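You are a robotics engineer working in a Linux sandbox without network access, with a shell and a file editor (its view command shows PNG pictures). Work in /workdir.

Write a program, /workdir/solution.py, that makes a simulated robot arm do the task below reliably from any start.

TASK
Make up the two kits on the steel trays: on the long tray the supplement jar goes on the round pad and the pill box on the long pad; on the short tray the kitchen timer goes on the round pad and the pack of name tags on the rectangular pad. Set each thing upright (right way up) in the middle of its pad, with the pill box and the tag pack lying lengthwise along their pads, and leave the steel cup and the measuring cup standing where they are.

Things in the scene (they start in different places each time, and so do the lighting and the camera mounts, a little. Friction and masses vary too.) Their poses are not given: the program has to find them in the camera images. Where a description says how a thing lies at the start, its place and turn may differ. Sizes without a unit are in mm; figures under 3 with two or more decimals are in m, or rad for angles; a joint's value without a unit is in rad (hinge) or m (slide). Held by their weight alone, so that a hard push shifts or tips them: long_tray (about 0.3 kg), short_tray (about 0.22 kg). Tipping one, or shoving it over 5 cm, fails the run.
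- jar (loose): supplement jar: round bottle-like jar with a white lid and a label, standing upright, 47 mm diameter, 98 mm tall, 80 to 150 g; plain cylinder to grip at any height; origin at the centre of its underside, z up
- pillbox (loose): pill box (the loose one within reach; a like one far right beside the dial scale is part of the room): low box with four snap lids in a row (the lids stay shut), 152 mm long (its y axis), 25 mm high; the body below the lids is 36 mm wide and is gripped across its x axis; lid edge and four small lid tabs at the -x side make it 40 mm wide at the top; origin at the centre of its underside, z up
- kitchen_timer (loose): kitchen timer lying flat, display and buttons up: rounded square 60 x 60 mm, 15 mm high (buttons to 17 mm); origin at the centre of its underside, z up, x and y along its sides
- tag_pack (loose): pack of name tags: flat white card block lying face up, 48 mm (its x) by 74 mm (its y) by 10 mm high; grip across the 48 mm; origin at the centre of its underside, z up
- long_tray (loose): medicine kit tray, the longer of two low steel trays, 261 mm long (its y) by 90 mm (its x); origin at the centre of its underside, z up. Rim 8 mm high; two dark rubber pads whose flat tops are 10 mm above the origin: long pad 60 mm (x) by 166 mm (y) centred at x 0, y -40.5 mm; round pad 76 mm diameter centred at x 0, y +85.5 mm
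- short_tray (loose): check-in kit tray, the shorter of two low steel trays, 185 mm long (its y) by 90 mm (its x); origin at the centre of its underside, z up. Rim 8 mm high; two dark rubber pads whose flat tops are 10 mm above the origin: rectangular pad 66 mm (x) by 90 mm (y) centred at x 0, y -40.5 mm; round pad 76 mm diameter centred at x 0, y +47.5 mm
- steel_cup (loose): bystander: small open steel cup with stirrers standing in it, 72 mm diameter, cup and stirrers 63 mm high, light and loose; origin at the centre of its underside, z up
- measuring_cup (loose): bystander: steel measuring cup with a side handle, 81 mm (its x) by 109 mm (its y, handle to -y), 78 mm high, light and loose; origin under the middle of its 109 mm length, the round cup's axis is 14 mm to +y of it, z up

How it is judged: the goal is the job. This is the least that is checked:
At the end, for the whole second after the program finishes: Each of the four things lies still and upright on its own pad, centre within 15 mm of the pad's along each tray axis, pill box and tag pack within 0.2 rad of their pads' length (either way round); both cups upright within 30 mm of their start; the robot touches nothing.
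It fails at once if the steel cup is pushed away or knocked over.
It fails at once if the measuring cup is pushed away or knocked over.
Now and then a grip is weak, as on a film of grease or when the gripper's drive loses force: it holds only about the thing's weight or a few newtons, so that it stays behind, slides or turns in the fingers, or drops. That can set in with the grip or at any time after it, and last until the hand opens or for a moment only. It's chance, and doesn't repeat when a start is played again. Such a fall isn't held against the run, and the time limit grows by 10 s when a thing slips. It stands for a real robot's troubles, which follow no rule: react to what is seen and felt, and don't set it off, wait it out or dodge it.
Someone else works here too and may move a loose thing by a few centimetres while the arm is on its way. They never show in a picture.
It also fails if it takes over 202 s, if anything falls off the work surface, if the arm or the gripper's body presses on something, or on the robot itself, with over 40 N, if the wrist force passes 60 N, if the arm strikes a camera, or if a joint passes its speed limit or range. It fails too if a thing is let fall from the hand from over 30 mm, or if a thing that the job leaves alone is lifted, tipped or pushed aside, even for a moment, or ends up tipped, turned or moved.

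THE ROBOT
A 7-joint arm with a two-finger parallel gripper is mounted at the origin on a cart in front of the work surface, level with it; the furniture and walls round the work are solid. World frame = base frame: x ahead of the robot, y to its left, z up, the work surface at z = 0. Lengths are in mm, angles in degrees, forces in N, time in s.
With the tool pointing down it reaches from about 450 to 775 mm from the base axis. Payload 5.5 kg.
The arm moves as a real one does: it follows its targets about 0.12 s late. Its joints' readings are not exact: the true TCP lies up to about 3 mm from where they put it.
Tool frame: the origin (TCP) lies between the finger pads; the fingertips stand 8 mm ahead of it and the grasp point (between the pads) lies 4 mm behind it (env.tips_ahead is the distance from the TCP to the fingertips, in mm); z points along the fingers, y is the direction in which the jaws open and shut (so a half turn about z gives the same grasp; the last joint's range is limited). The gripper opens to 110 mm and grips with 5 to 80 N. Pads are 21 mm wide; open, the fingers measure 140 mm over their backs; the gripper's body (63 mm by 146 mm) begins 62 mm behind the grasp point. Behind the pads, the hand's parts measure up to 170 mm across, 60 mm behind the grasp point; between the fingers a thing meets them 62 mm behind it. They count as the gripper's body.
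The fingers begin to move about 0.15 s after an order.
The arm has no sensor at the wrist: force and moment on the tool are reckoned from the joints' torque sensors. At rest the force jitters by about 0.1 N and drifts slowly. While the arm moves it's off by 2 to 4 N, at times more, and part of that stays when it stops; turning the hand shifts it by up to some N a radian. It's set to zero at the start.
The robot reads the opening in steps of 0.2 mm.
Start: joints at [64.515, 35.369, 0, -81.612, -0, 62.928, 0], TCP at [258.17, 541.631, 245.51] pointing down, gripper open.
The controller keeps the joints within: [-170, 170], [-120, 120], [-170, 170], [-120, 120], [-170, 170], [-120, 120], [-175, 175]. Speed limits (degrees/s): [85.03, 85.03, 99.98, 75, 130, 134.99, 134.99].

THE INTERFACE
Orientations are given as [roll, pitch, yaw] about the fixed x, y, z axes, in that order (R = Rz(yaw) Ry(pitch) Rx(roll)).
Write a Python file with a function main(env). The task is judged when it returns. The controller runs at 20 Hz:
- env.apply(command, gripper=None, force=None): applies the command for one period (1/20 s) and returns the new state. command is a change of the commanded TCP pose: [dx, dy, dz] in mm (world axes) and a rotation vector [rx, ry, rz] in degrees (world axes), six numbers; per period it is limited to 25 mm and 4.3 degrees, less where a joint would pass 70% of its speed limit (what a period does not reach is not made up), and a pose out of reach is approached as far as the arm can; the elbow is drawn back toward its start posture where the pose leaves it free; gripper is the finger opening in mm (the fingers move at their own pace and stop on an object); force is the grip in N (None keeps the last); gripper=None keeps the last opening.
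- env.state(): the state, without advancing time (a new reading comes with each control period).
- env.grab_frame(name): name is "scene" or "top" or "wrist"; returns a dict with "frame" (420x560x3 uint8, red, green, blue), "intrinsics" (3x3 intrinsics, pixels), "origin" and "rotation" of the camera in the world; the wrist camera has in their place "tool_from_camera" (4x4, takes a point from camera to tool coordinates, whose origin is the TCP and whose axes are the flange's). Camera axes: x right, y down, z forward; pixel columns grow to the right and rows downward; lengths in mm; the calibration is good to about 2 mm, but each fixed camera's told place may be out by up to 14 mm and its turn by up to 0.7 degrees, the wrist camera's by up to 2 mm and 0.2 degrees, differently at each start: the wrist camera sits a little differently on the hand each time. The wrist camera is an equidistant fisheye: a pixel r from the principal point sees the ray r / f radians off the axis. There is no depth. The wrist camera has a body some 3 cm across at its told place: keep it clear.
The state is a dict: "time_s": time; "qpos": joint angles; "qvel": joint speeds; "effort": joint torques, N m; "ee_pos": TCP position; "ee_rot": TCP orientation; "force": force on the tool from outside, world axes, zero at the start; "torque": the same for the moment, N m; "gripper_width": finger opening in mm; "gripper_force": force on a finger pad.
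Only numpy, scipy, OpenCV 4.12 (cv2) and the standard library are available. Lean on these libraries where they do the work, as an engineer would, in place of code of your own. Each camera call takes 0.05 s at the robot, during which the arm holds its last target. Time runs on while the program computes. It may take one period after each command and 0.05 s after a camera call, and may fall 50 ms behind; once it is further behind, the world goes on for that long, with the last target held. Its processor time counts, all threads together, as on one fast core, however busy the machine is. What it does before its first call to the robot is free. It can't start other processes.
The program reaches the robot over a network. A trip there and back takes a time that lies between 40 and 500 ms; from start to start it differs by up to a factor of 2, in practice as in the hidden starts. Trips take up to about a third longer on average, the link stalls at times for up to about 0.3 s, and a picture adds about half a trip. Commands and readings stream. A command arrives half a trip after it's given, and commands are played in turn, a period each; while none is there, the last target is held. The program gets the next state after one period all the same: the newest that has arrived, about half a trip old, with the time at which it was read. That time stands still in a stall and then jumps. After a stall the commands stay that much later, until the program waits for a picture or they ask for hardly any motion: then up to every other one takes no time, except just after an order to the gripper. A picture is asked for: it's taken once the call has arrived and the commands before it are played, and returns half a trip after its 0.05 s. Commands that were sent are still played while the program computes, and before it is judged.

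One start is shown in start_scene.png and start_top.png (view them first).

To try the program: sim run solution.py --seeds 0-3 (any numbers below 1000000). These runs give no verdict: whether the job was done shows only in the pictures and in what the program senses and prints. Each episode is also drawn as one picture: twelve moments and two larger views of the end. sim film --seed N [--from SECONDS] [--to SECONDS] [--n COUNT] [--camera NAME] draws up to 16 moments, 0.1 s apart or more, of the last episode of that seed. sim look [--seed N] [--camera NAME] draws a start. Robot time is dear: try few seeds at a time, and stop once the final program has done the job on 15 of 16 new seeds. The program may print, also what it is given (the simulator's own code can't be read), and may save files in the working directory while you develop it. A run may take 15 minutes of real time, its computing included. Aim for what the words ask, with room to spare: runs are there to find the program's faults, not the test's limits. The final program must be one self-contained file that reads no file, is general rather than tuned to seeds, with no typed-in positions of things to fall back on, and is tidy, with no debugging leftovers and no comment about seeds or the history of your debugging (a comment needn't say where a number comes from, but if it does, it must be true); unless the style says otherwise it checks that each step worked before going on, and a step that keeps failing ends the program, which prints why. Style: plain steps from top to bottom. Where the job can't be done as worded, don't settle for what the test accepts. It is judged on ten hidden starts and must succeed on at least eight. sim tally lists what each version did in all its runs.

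View /workdir/start_scene.png

View /workdir/start_top.png

```bash
cd /workdir; ls -la; sim --help; sim run --help; sim look --help; sim film --help; nproc; python3 -c "import cv2,scipy,numpy;print(cv2.__version__,scipy.__version__,numpy.__version__)"
```

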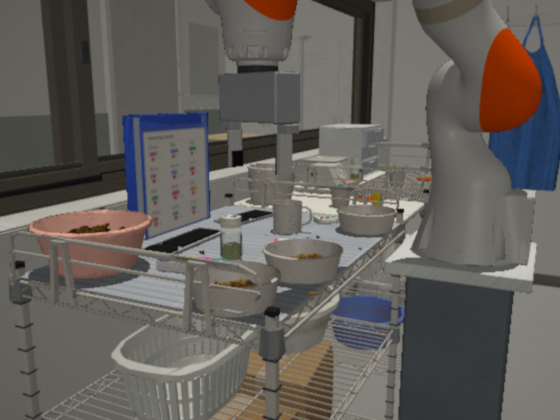

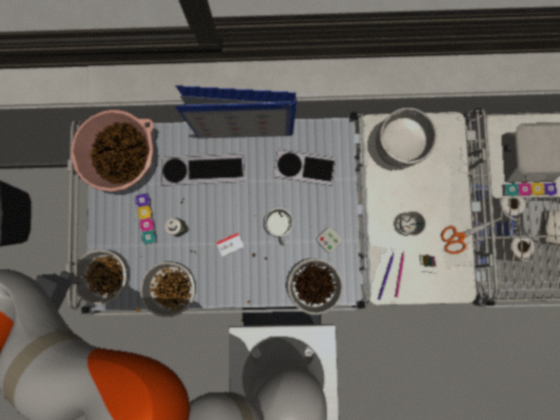

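```text
total 620
drwxr-xr-x  3 agent agent   4096 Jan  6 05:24 .
drwxr-xr-x 23 root  root    4096 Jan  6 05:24 ..
drwxr-xr-x  2 agent agent   4096 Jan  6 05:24 pics
-rw-r--r--  1 agent agent 282218 Jan  1  1970 start_scene.png
-rw-r--r--  1 agent agent 337046 Jan  1  1970 start_top.png
usage: sim [-h] {run,look,film,tally} ...

positional arguments:
  {run,look,film,tally}

options:
  -h, --help            show this help message and exit
usage: sim run [-h] [--seeds SEEDS] [--film] program

positional arguments:
  program

options:
  -h, --help     show this help message and exit
  --seeds SEEDS
  --film
usage: sim look [-h] [--seed SEED] [--camera CAMERA]

options:
  -h, --help       show this help message and exit
  --seed SEED
  --camera CAMERA
usage: sim film [-h] [--seed SEED] [--from START] [--to STOP] [--n N]
                [--camera CAMERA]

options:
  -h, --help       show this help message and exit
  --seed SEED
  --from START
  --to STOP
  --n N
  --camera CAMERA
4
4.12.0 1.16.1 2.3.5
```

```bash
cd /workdir; for s in 1 2 3; do sim look --seed $s --camera top; done; sim look --seed 1 --camera wrist; sim look --seed 1;  ls pics; sim tally
```

```text
picture: /workdir/pics/look_1.png
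picture: /workdir/pics/look_2.png
picture: /workdir/pics/look_3.png
picture: /workdir/pics/look_4.png
picture: /workdir/pics/look_5.png
look_1.png
look_2.png
look_3.png
look_4.png
look_5.png
no runs yet
```

```bash
cd /workdir; python3 -c "
import cv2,numpy as np
for i in range(1,6): print(cv2.imread(f'pics/look_{i}.png').shape)
"
cat > probe.py <<'E'
import numpy as np, cv2, pickle, time
def main(env):
    s=env.state(); print(s); print(env.tips_ahead, [a for a in dir(env) if not a.startswith('_')])
    out={}
    for n in ['top','scene','wrist']:
        f=env.grab_frame(n); out[n]=f
        print(n,{k:v for k,v in f.items() if k!='frame'}, env.state()['time_s'])
    pickle.dump(out,open('probe_%d.pkl'%int(time.time()*10),'wb'))
E
sim run probe.py --seeds 0
```

View /workdir/pics/look_1.png

View /workdir/pics/look_2.png

View /workdir/pics/look_3.png

View /workdir/pics/look_4.png

```text
(420, 560, 3)
(420, 560, 3)
(420, 560, 3)
(420, 560, 3)
(420, 560, 3)
seed 0: ran (3.81 s)
  peaks (forces smoothed over 0.04 s; joint_speed as a share of its limit): {'wrist_N': 0.03, 'joint_speed': 0.0}
  printed:
    {'time_s': 0.0, 'qpos': array([ 6.45147549e+01,  3.53685329e+01,  5.63157878e-04, -8.16119714e+01,
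           -5.69311571e-06,  6.29272403e+01,  5.54667475e-04]), 'qvel': array([-0.03993769, -0.01929241, -0.04646577, -0.0010548 ,  0.02826774,
            0.03861798,  0.00339625]), 'effort': array([-2.34911492e-02, -6.02320497e+01, -5.03888328e-01,  2.46743814e+01,
           -6.40655153e-01,  1.48680475e-02,  2.32714440e-02]), 'ee_pos': array([258.17003178, 541.63627042, 245.51268205]), 'ee_rot': array([ 1.79999678e+02,  9.22553986e-02, -1.15485339e+02]), 'force': array([0., 0., 0.]), 'torque': array([-0.00292537, -0.00189223, -0.00440021]), 'gripper_force': 0.0, 'gripper_width': 110.594}
    8.0 ['Unreachable', 'apply', 'grab_frame', 'state', 'tips_ahead']
    top {'intrinsics': array([[447.06713576,   0.        , 271.74077201],
           [  0.        , 447.06713576, 208.65958427],
           [  0.        ,   0.        ,   1.        ]]), 'origin': array([ 403.45859189,   25.80747331, 1359.63265946]), 'rotation': array([-1.75976001e+02, -5.30367480e-02, -9.01722197e+01])} 0.5583
    scene {'intrinsics': array([[554.46613049,   0.        , 279.79548353],
           [  0.        , 554.46613049, 223.99112858],
           [  0.        ,   0.        ,   1.        ]]), 'origin': array([-138.59694075, 1274.8599662 ,  320.63148449]), 'rotation': array([-101.78531841,    1.35242293, -155.59892863])} 1.4417
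    wrist {'intrinsics': array([[325.1922621 ,   0.        , 279.09038278],
           [  0.        , 325.1922621 , 209.15683413],
           [  0.        ,   0.        ,   1.        ]]), 'tool_from_camera': array([[ 2.39635789e-04,  9.56120544e-01,  2.92973461e-01,
            -7.50029116e+01],
           [-9.99999721e-01,  2.19217207e-05,  7.46401787e-04,
            -1.85826254e+01],
           [ 7.07227600e-04, -2.92973558e-01,  9.56120282e-01,
            -1.29904898e+02],
           [ 0.00000000e+00,  0.00000000e+00,  0.00000000e+00,
             1.00000000e+00]])} 2.2
1 run
```

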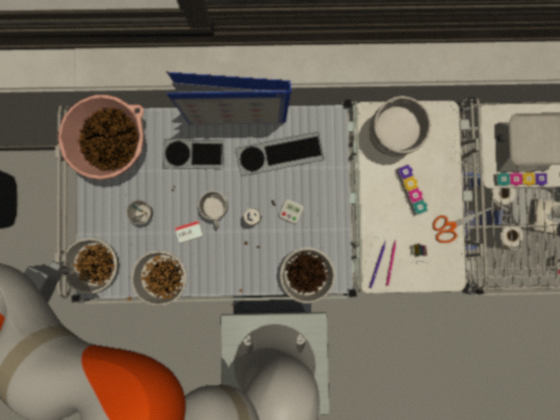

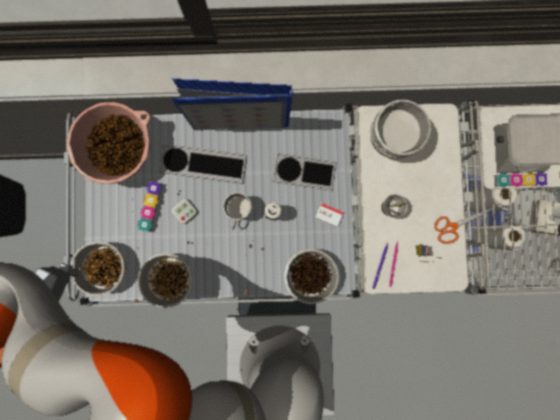

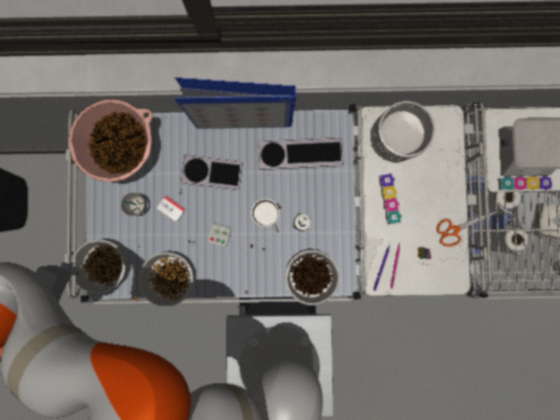

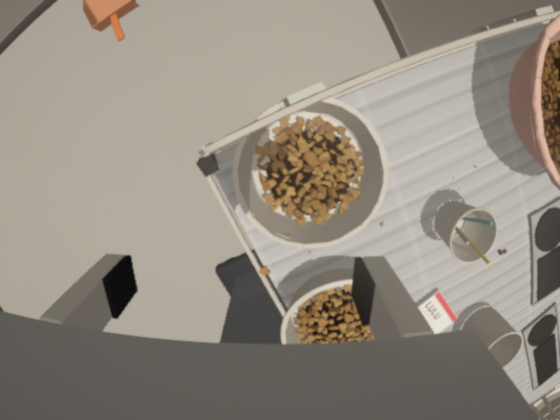

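```bash
cd /workdir; for s in $(seq 4 27); do sim look --seed $s --camera top; done >/dev/null; ls pics | wc -l; python3 -c "
import cv2,numpy as np
for k in range(2):
  ims=[cv2.resize(cv2.imread(f'pics/look_{i}.png')[70:320,50:500],None,fx=1.4,fy=1.4,interpolation=cv2.INTER_CUBIC) for i in range(6+12*k,18+12*k)]
  cv2.imwrite(f'm{k}.png',np.vstack([np.hstack(ims[j*3:j*3+3]) for j in range(4)]))
"
```

View /workdir/m0.png

View /workdir/m1.png

```text
29
```

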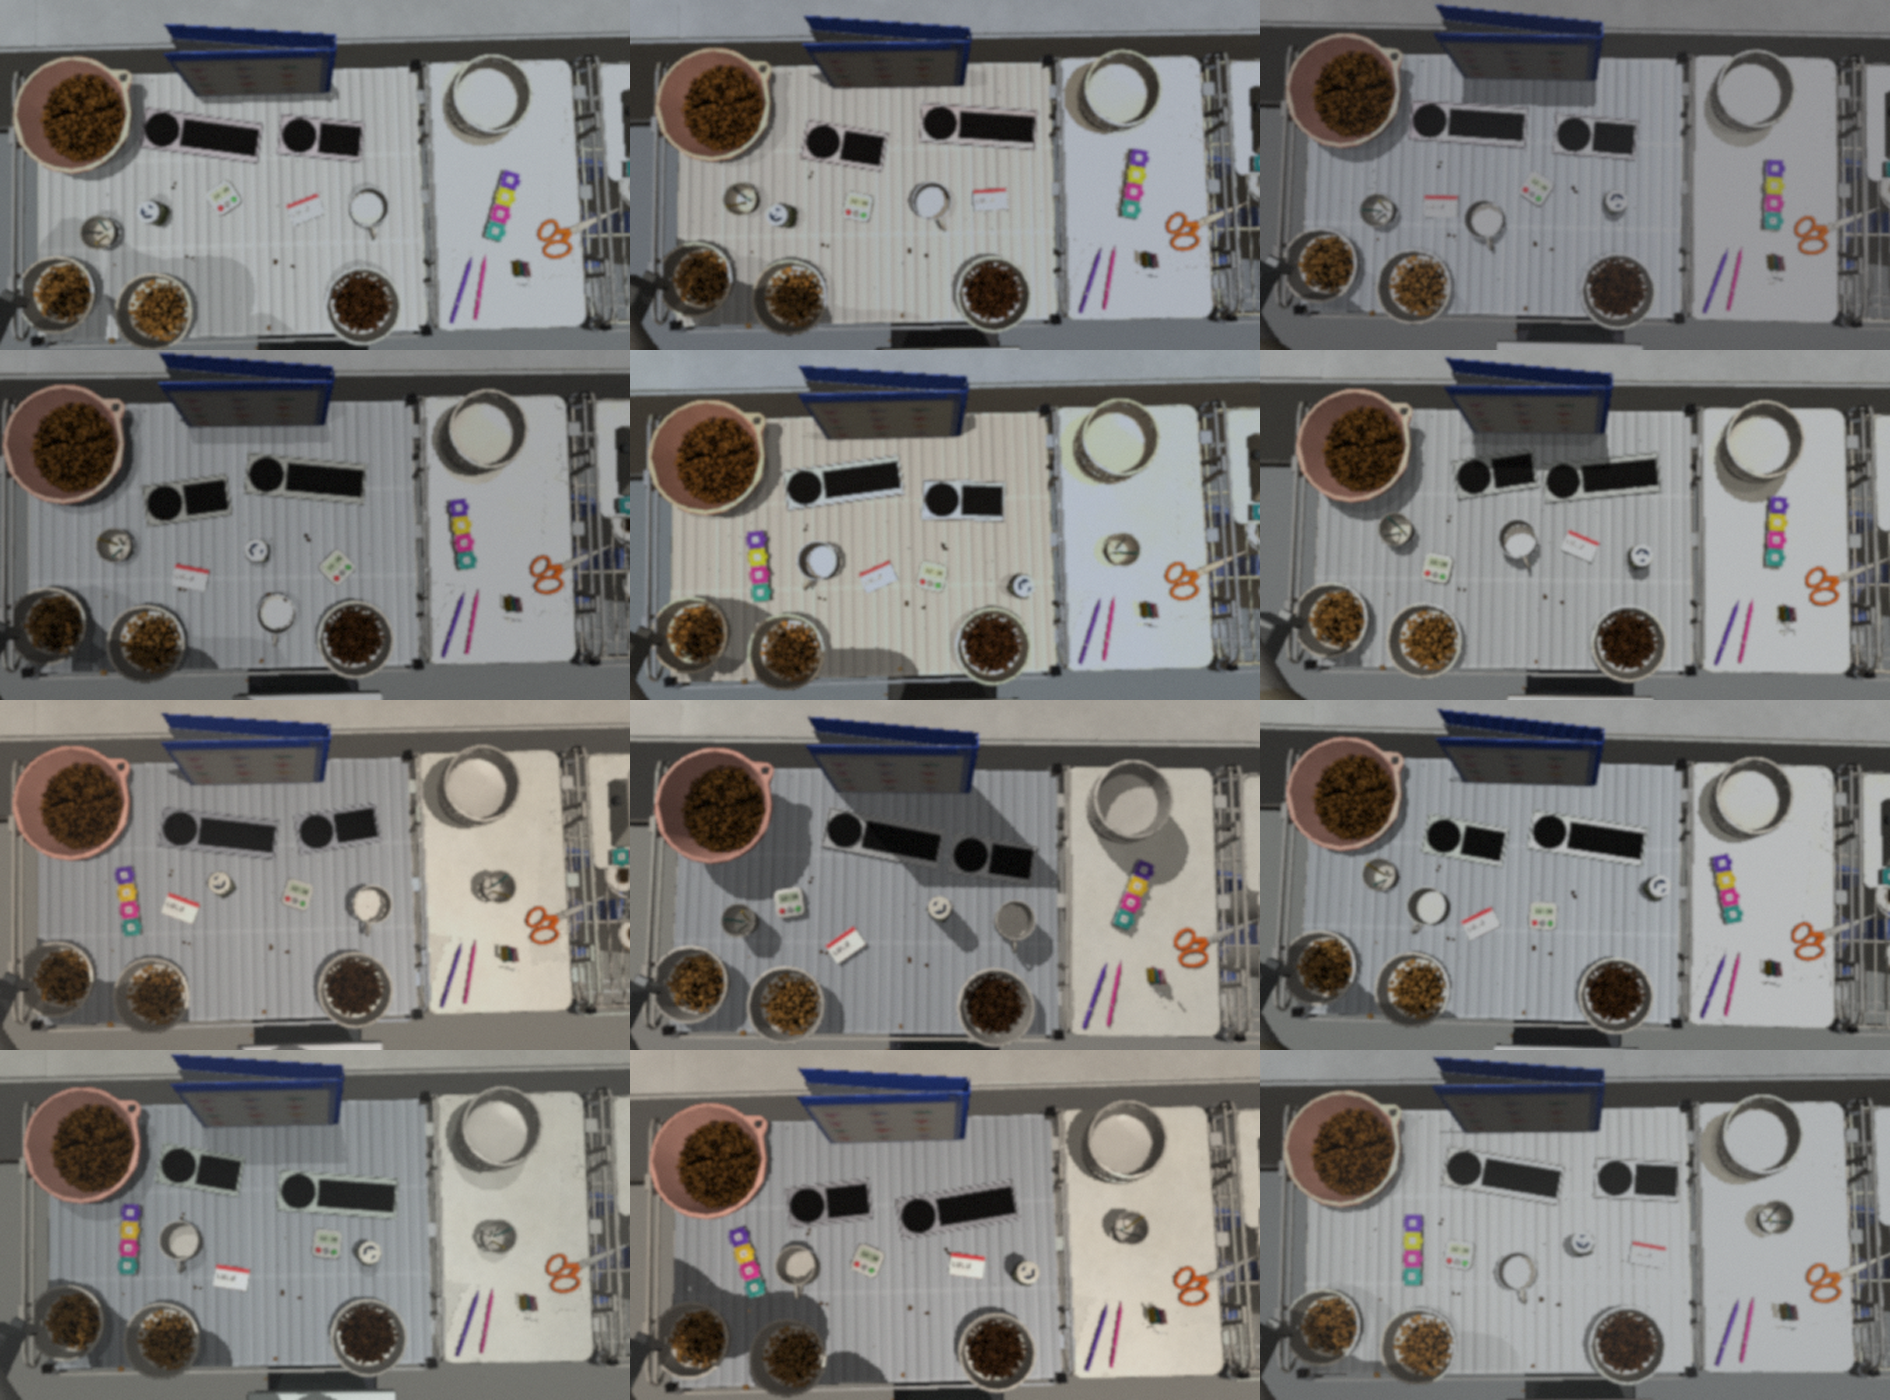

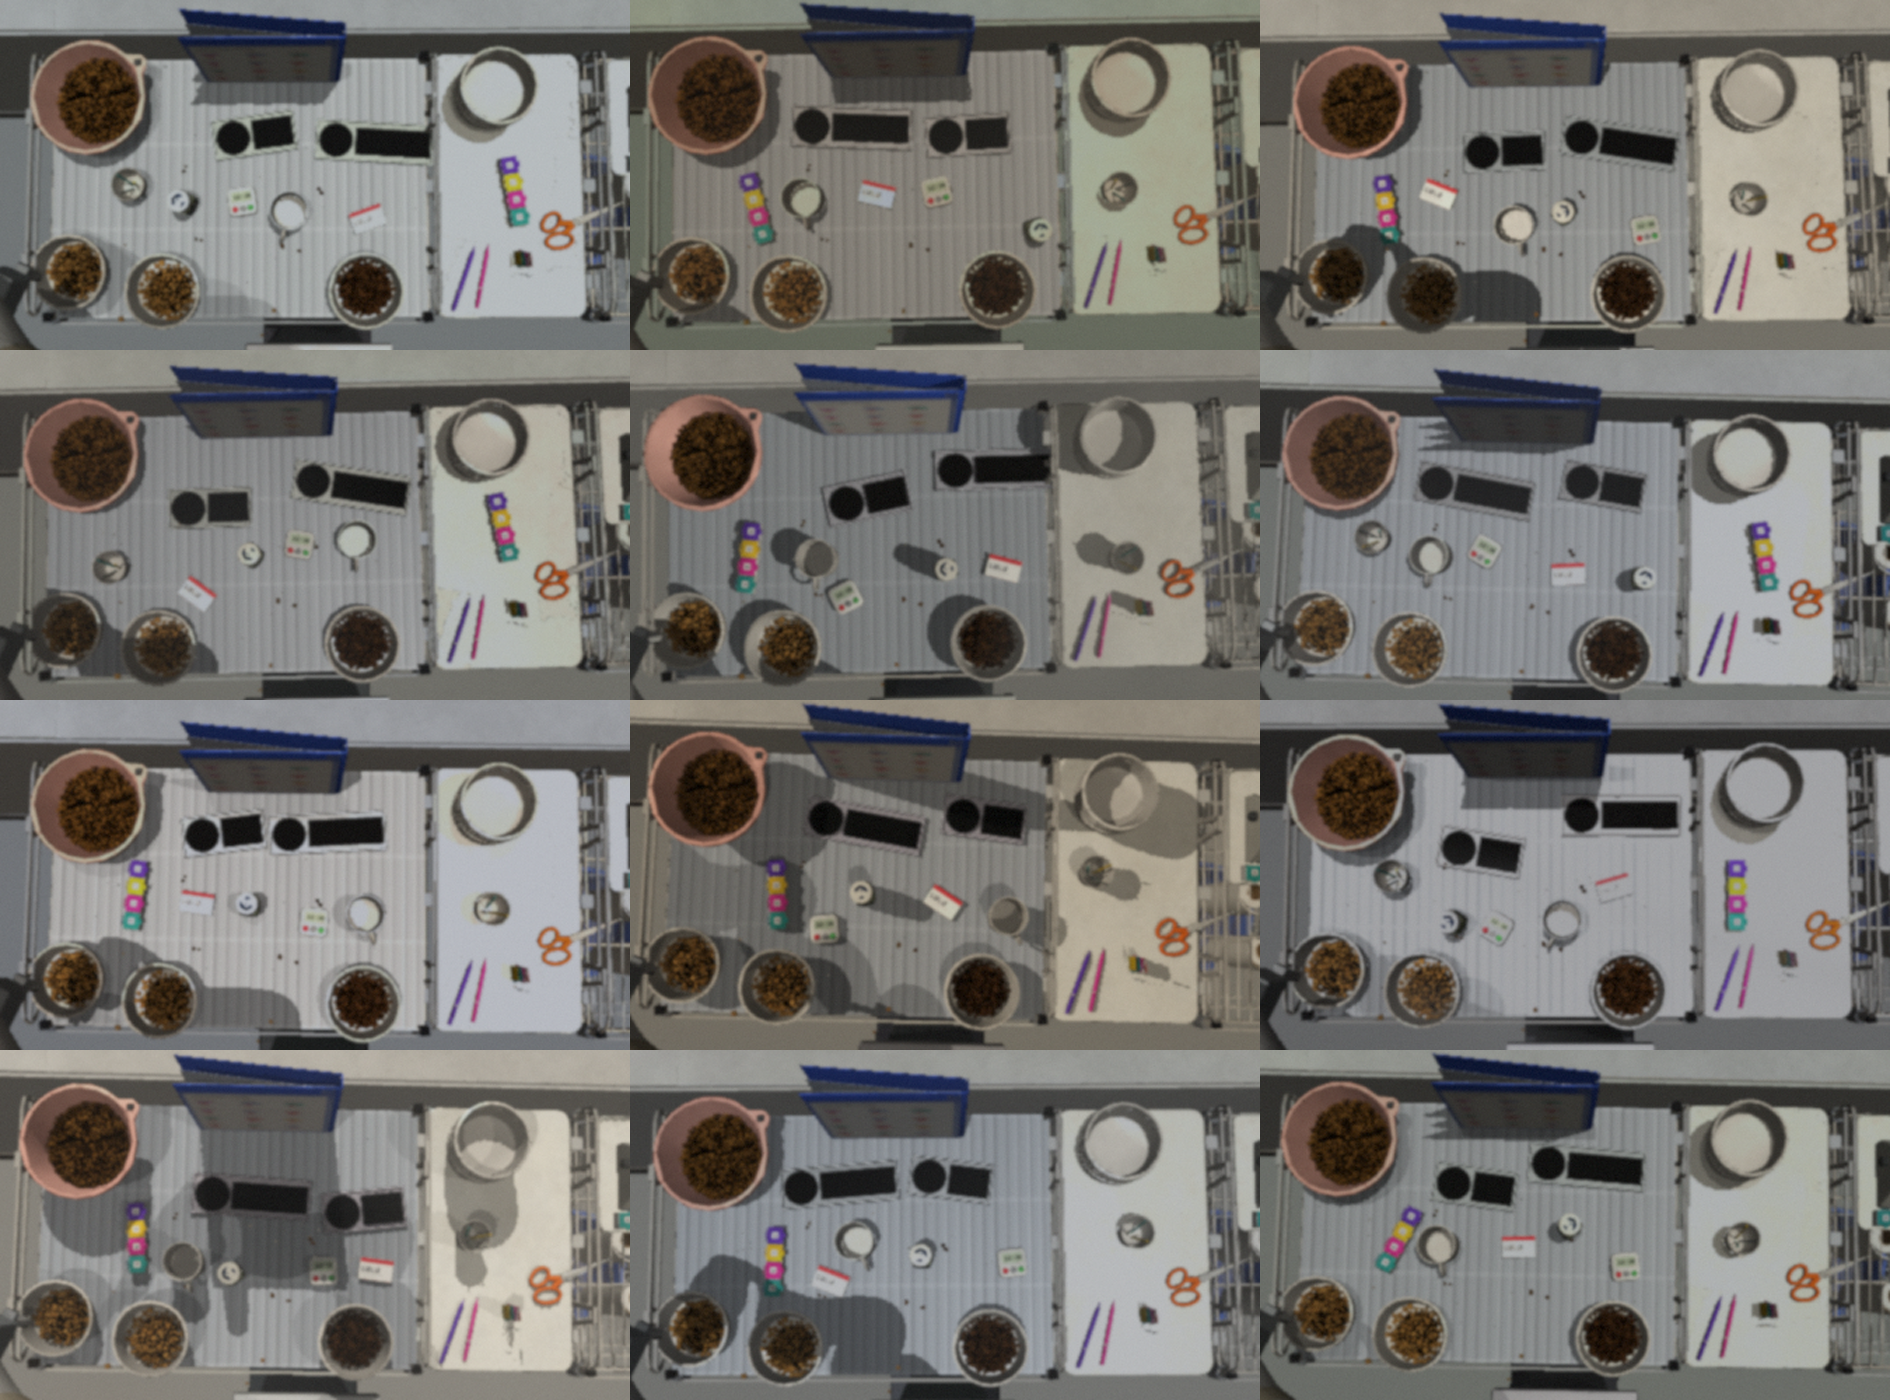

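```bash
cd /workdir; mkdir -p data; cat > probe.py <<'E'
import numpy as np, cv2, pickle, time
from scipy.spatial.transform import Rotation as Rot
def main(env):
    s=env.state(); P=s['ee_pos'].copy(); R=Rot.from_euler('xyz',s['ee_rot'],degrees=True)
    out=[]; log=[]
    def grab(n):
        f=env.grab_frame(n); f['name']=n; f['state']=env.state(); out.append(f)
    def go(p,yaw):
        nonlocal P,R
        R1=Rot.from_euler('xyz',[180,0,yaw],degrees=True); rv=(R1*R.inv()).as_rotvec(degrees=True); d=np.array(p)-P
        n=int(max(np.linalg.norm(d)/170,np.linalg.norm(rv)/50,0.5)*20)
        u=np.diff((1-np.cos(np.linspace(0,np.pi,n+1)))/2)
        for k in u: log.append(env.apply(np.r_[d*k,rv*k]))
        for k in range(8): log.append(env.apply(np.zeros(6)))
        P=np.array(p,float);R=R1
    grab('top'); grab('scene')
    for p,y in [((505,330,245),180),((505,110,245),180),((505,-110,245),180),((505,-330,245),180),((480,-330,150),180),((480,-110,150),180),((480,110,150),180),((480,300,150),180),((560,150,245),180),((560,150,245),100),((560,-50,245),100)]:
        go(p,y); grab('wrist'); s=env.state(); print(round(s['time_s'],2),(s['ee_pos']-P).round(2),s['ee_rot'].round(2),s['qpos'].round(1),s['force'].round(1))
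    pickle.dump((out,log),open('data/survey_%d.pkl'%int(time.time()*10),'wb'))
E
sim run probe.py --seeds 11; ls data
```

```text
seed 11: ran (31.43 s)
  peaks (forces smoothed over 0.04 s; joint_speed as a share of its limit): {'wrist_N': 3.99, 'joint_speed': 0.53}
  printed:
    4.79 [0.01 0.   0.01] [180.   0. 180.] [ 40.1  36.2 -10.7 -80.9   7.   63.5  28.3] [-1.9  1.3  1.9]
    7.15 [0.01 0.   0.01] [180.   0. 180.] [ 18.7  25.8  -8.3 -97.4   4.3  57.    8.8] [-2.1  2.6 -0.6]
    9.87 [-0.   -0.04  0.01] [-180.    0.  180.] [ -6.4  25.8  -7.7 -97.4   4.   57.  -15.5] [-1.6  2.3  1.4]
    12.65 [0.01 0.01 0.  ] [-180.    0. -180.] [-29.3  36.   -5.9 -80.9   3.9  63.4 -35.8] [-0.9  1.6  1.1]
    14.53 [0.   0.   0.01] [-180.    0.  180.] [-31.8  40.6  -3.9 -88.8   3.3  50.7 -36.9] [-1.2  1.3  1.1]
    17.12 [0.   0.   0.01] [-180.    0.  180.] [ -11.7   31.5   -1.6 -105.5    1.2   43.   -13.9] [-2.2 -0.1  0. ]
    19.56 [0.01 0.01 0.  ] [-180.    0. -180.] [ 1.280e+01  3.150e+01  2.000e-01 -1.055e+02 -1.000e-01  4.300e+01
      1.300e+01] [-1.   0.2  0.3]
    22.12 [0.01 0.01 0.01] [ 180.    0. -180.] [ 31.5  38.8   0.8 -92.   -0.6  49.2  32.5] [-1.9  0.3  0.6]
    24.49 [0.01 0.01 0.01] [180.   0. 180.] [ 15.3  33.   -0.5 -85.7   0.3  61.4  14.8] [-2.   1.5  0.2]
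    27.24 [ 0.01 -0.    0.01] [180.   0. 100.] [ 23.   33.4 -11.7 -85.7   7.3  61.6  89.7] [-0.3  3.4 -0. ]
    29.88 [0.01 0.01 0.01] [180.   0. 100.] [  0.9  31.1  -8.5 -89.1   5.   60.2  71.1] [-1.6  3.5  1.4]
seed 11 drawn, picture: /workdir/pics/film_2_11.png
1 run
survey_17992134539.pkl
```

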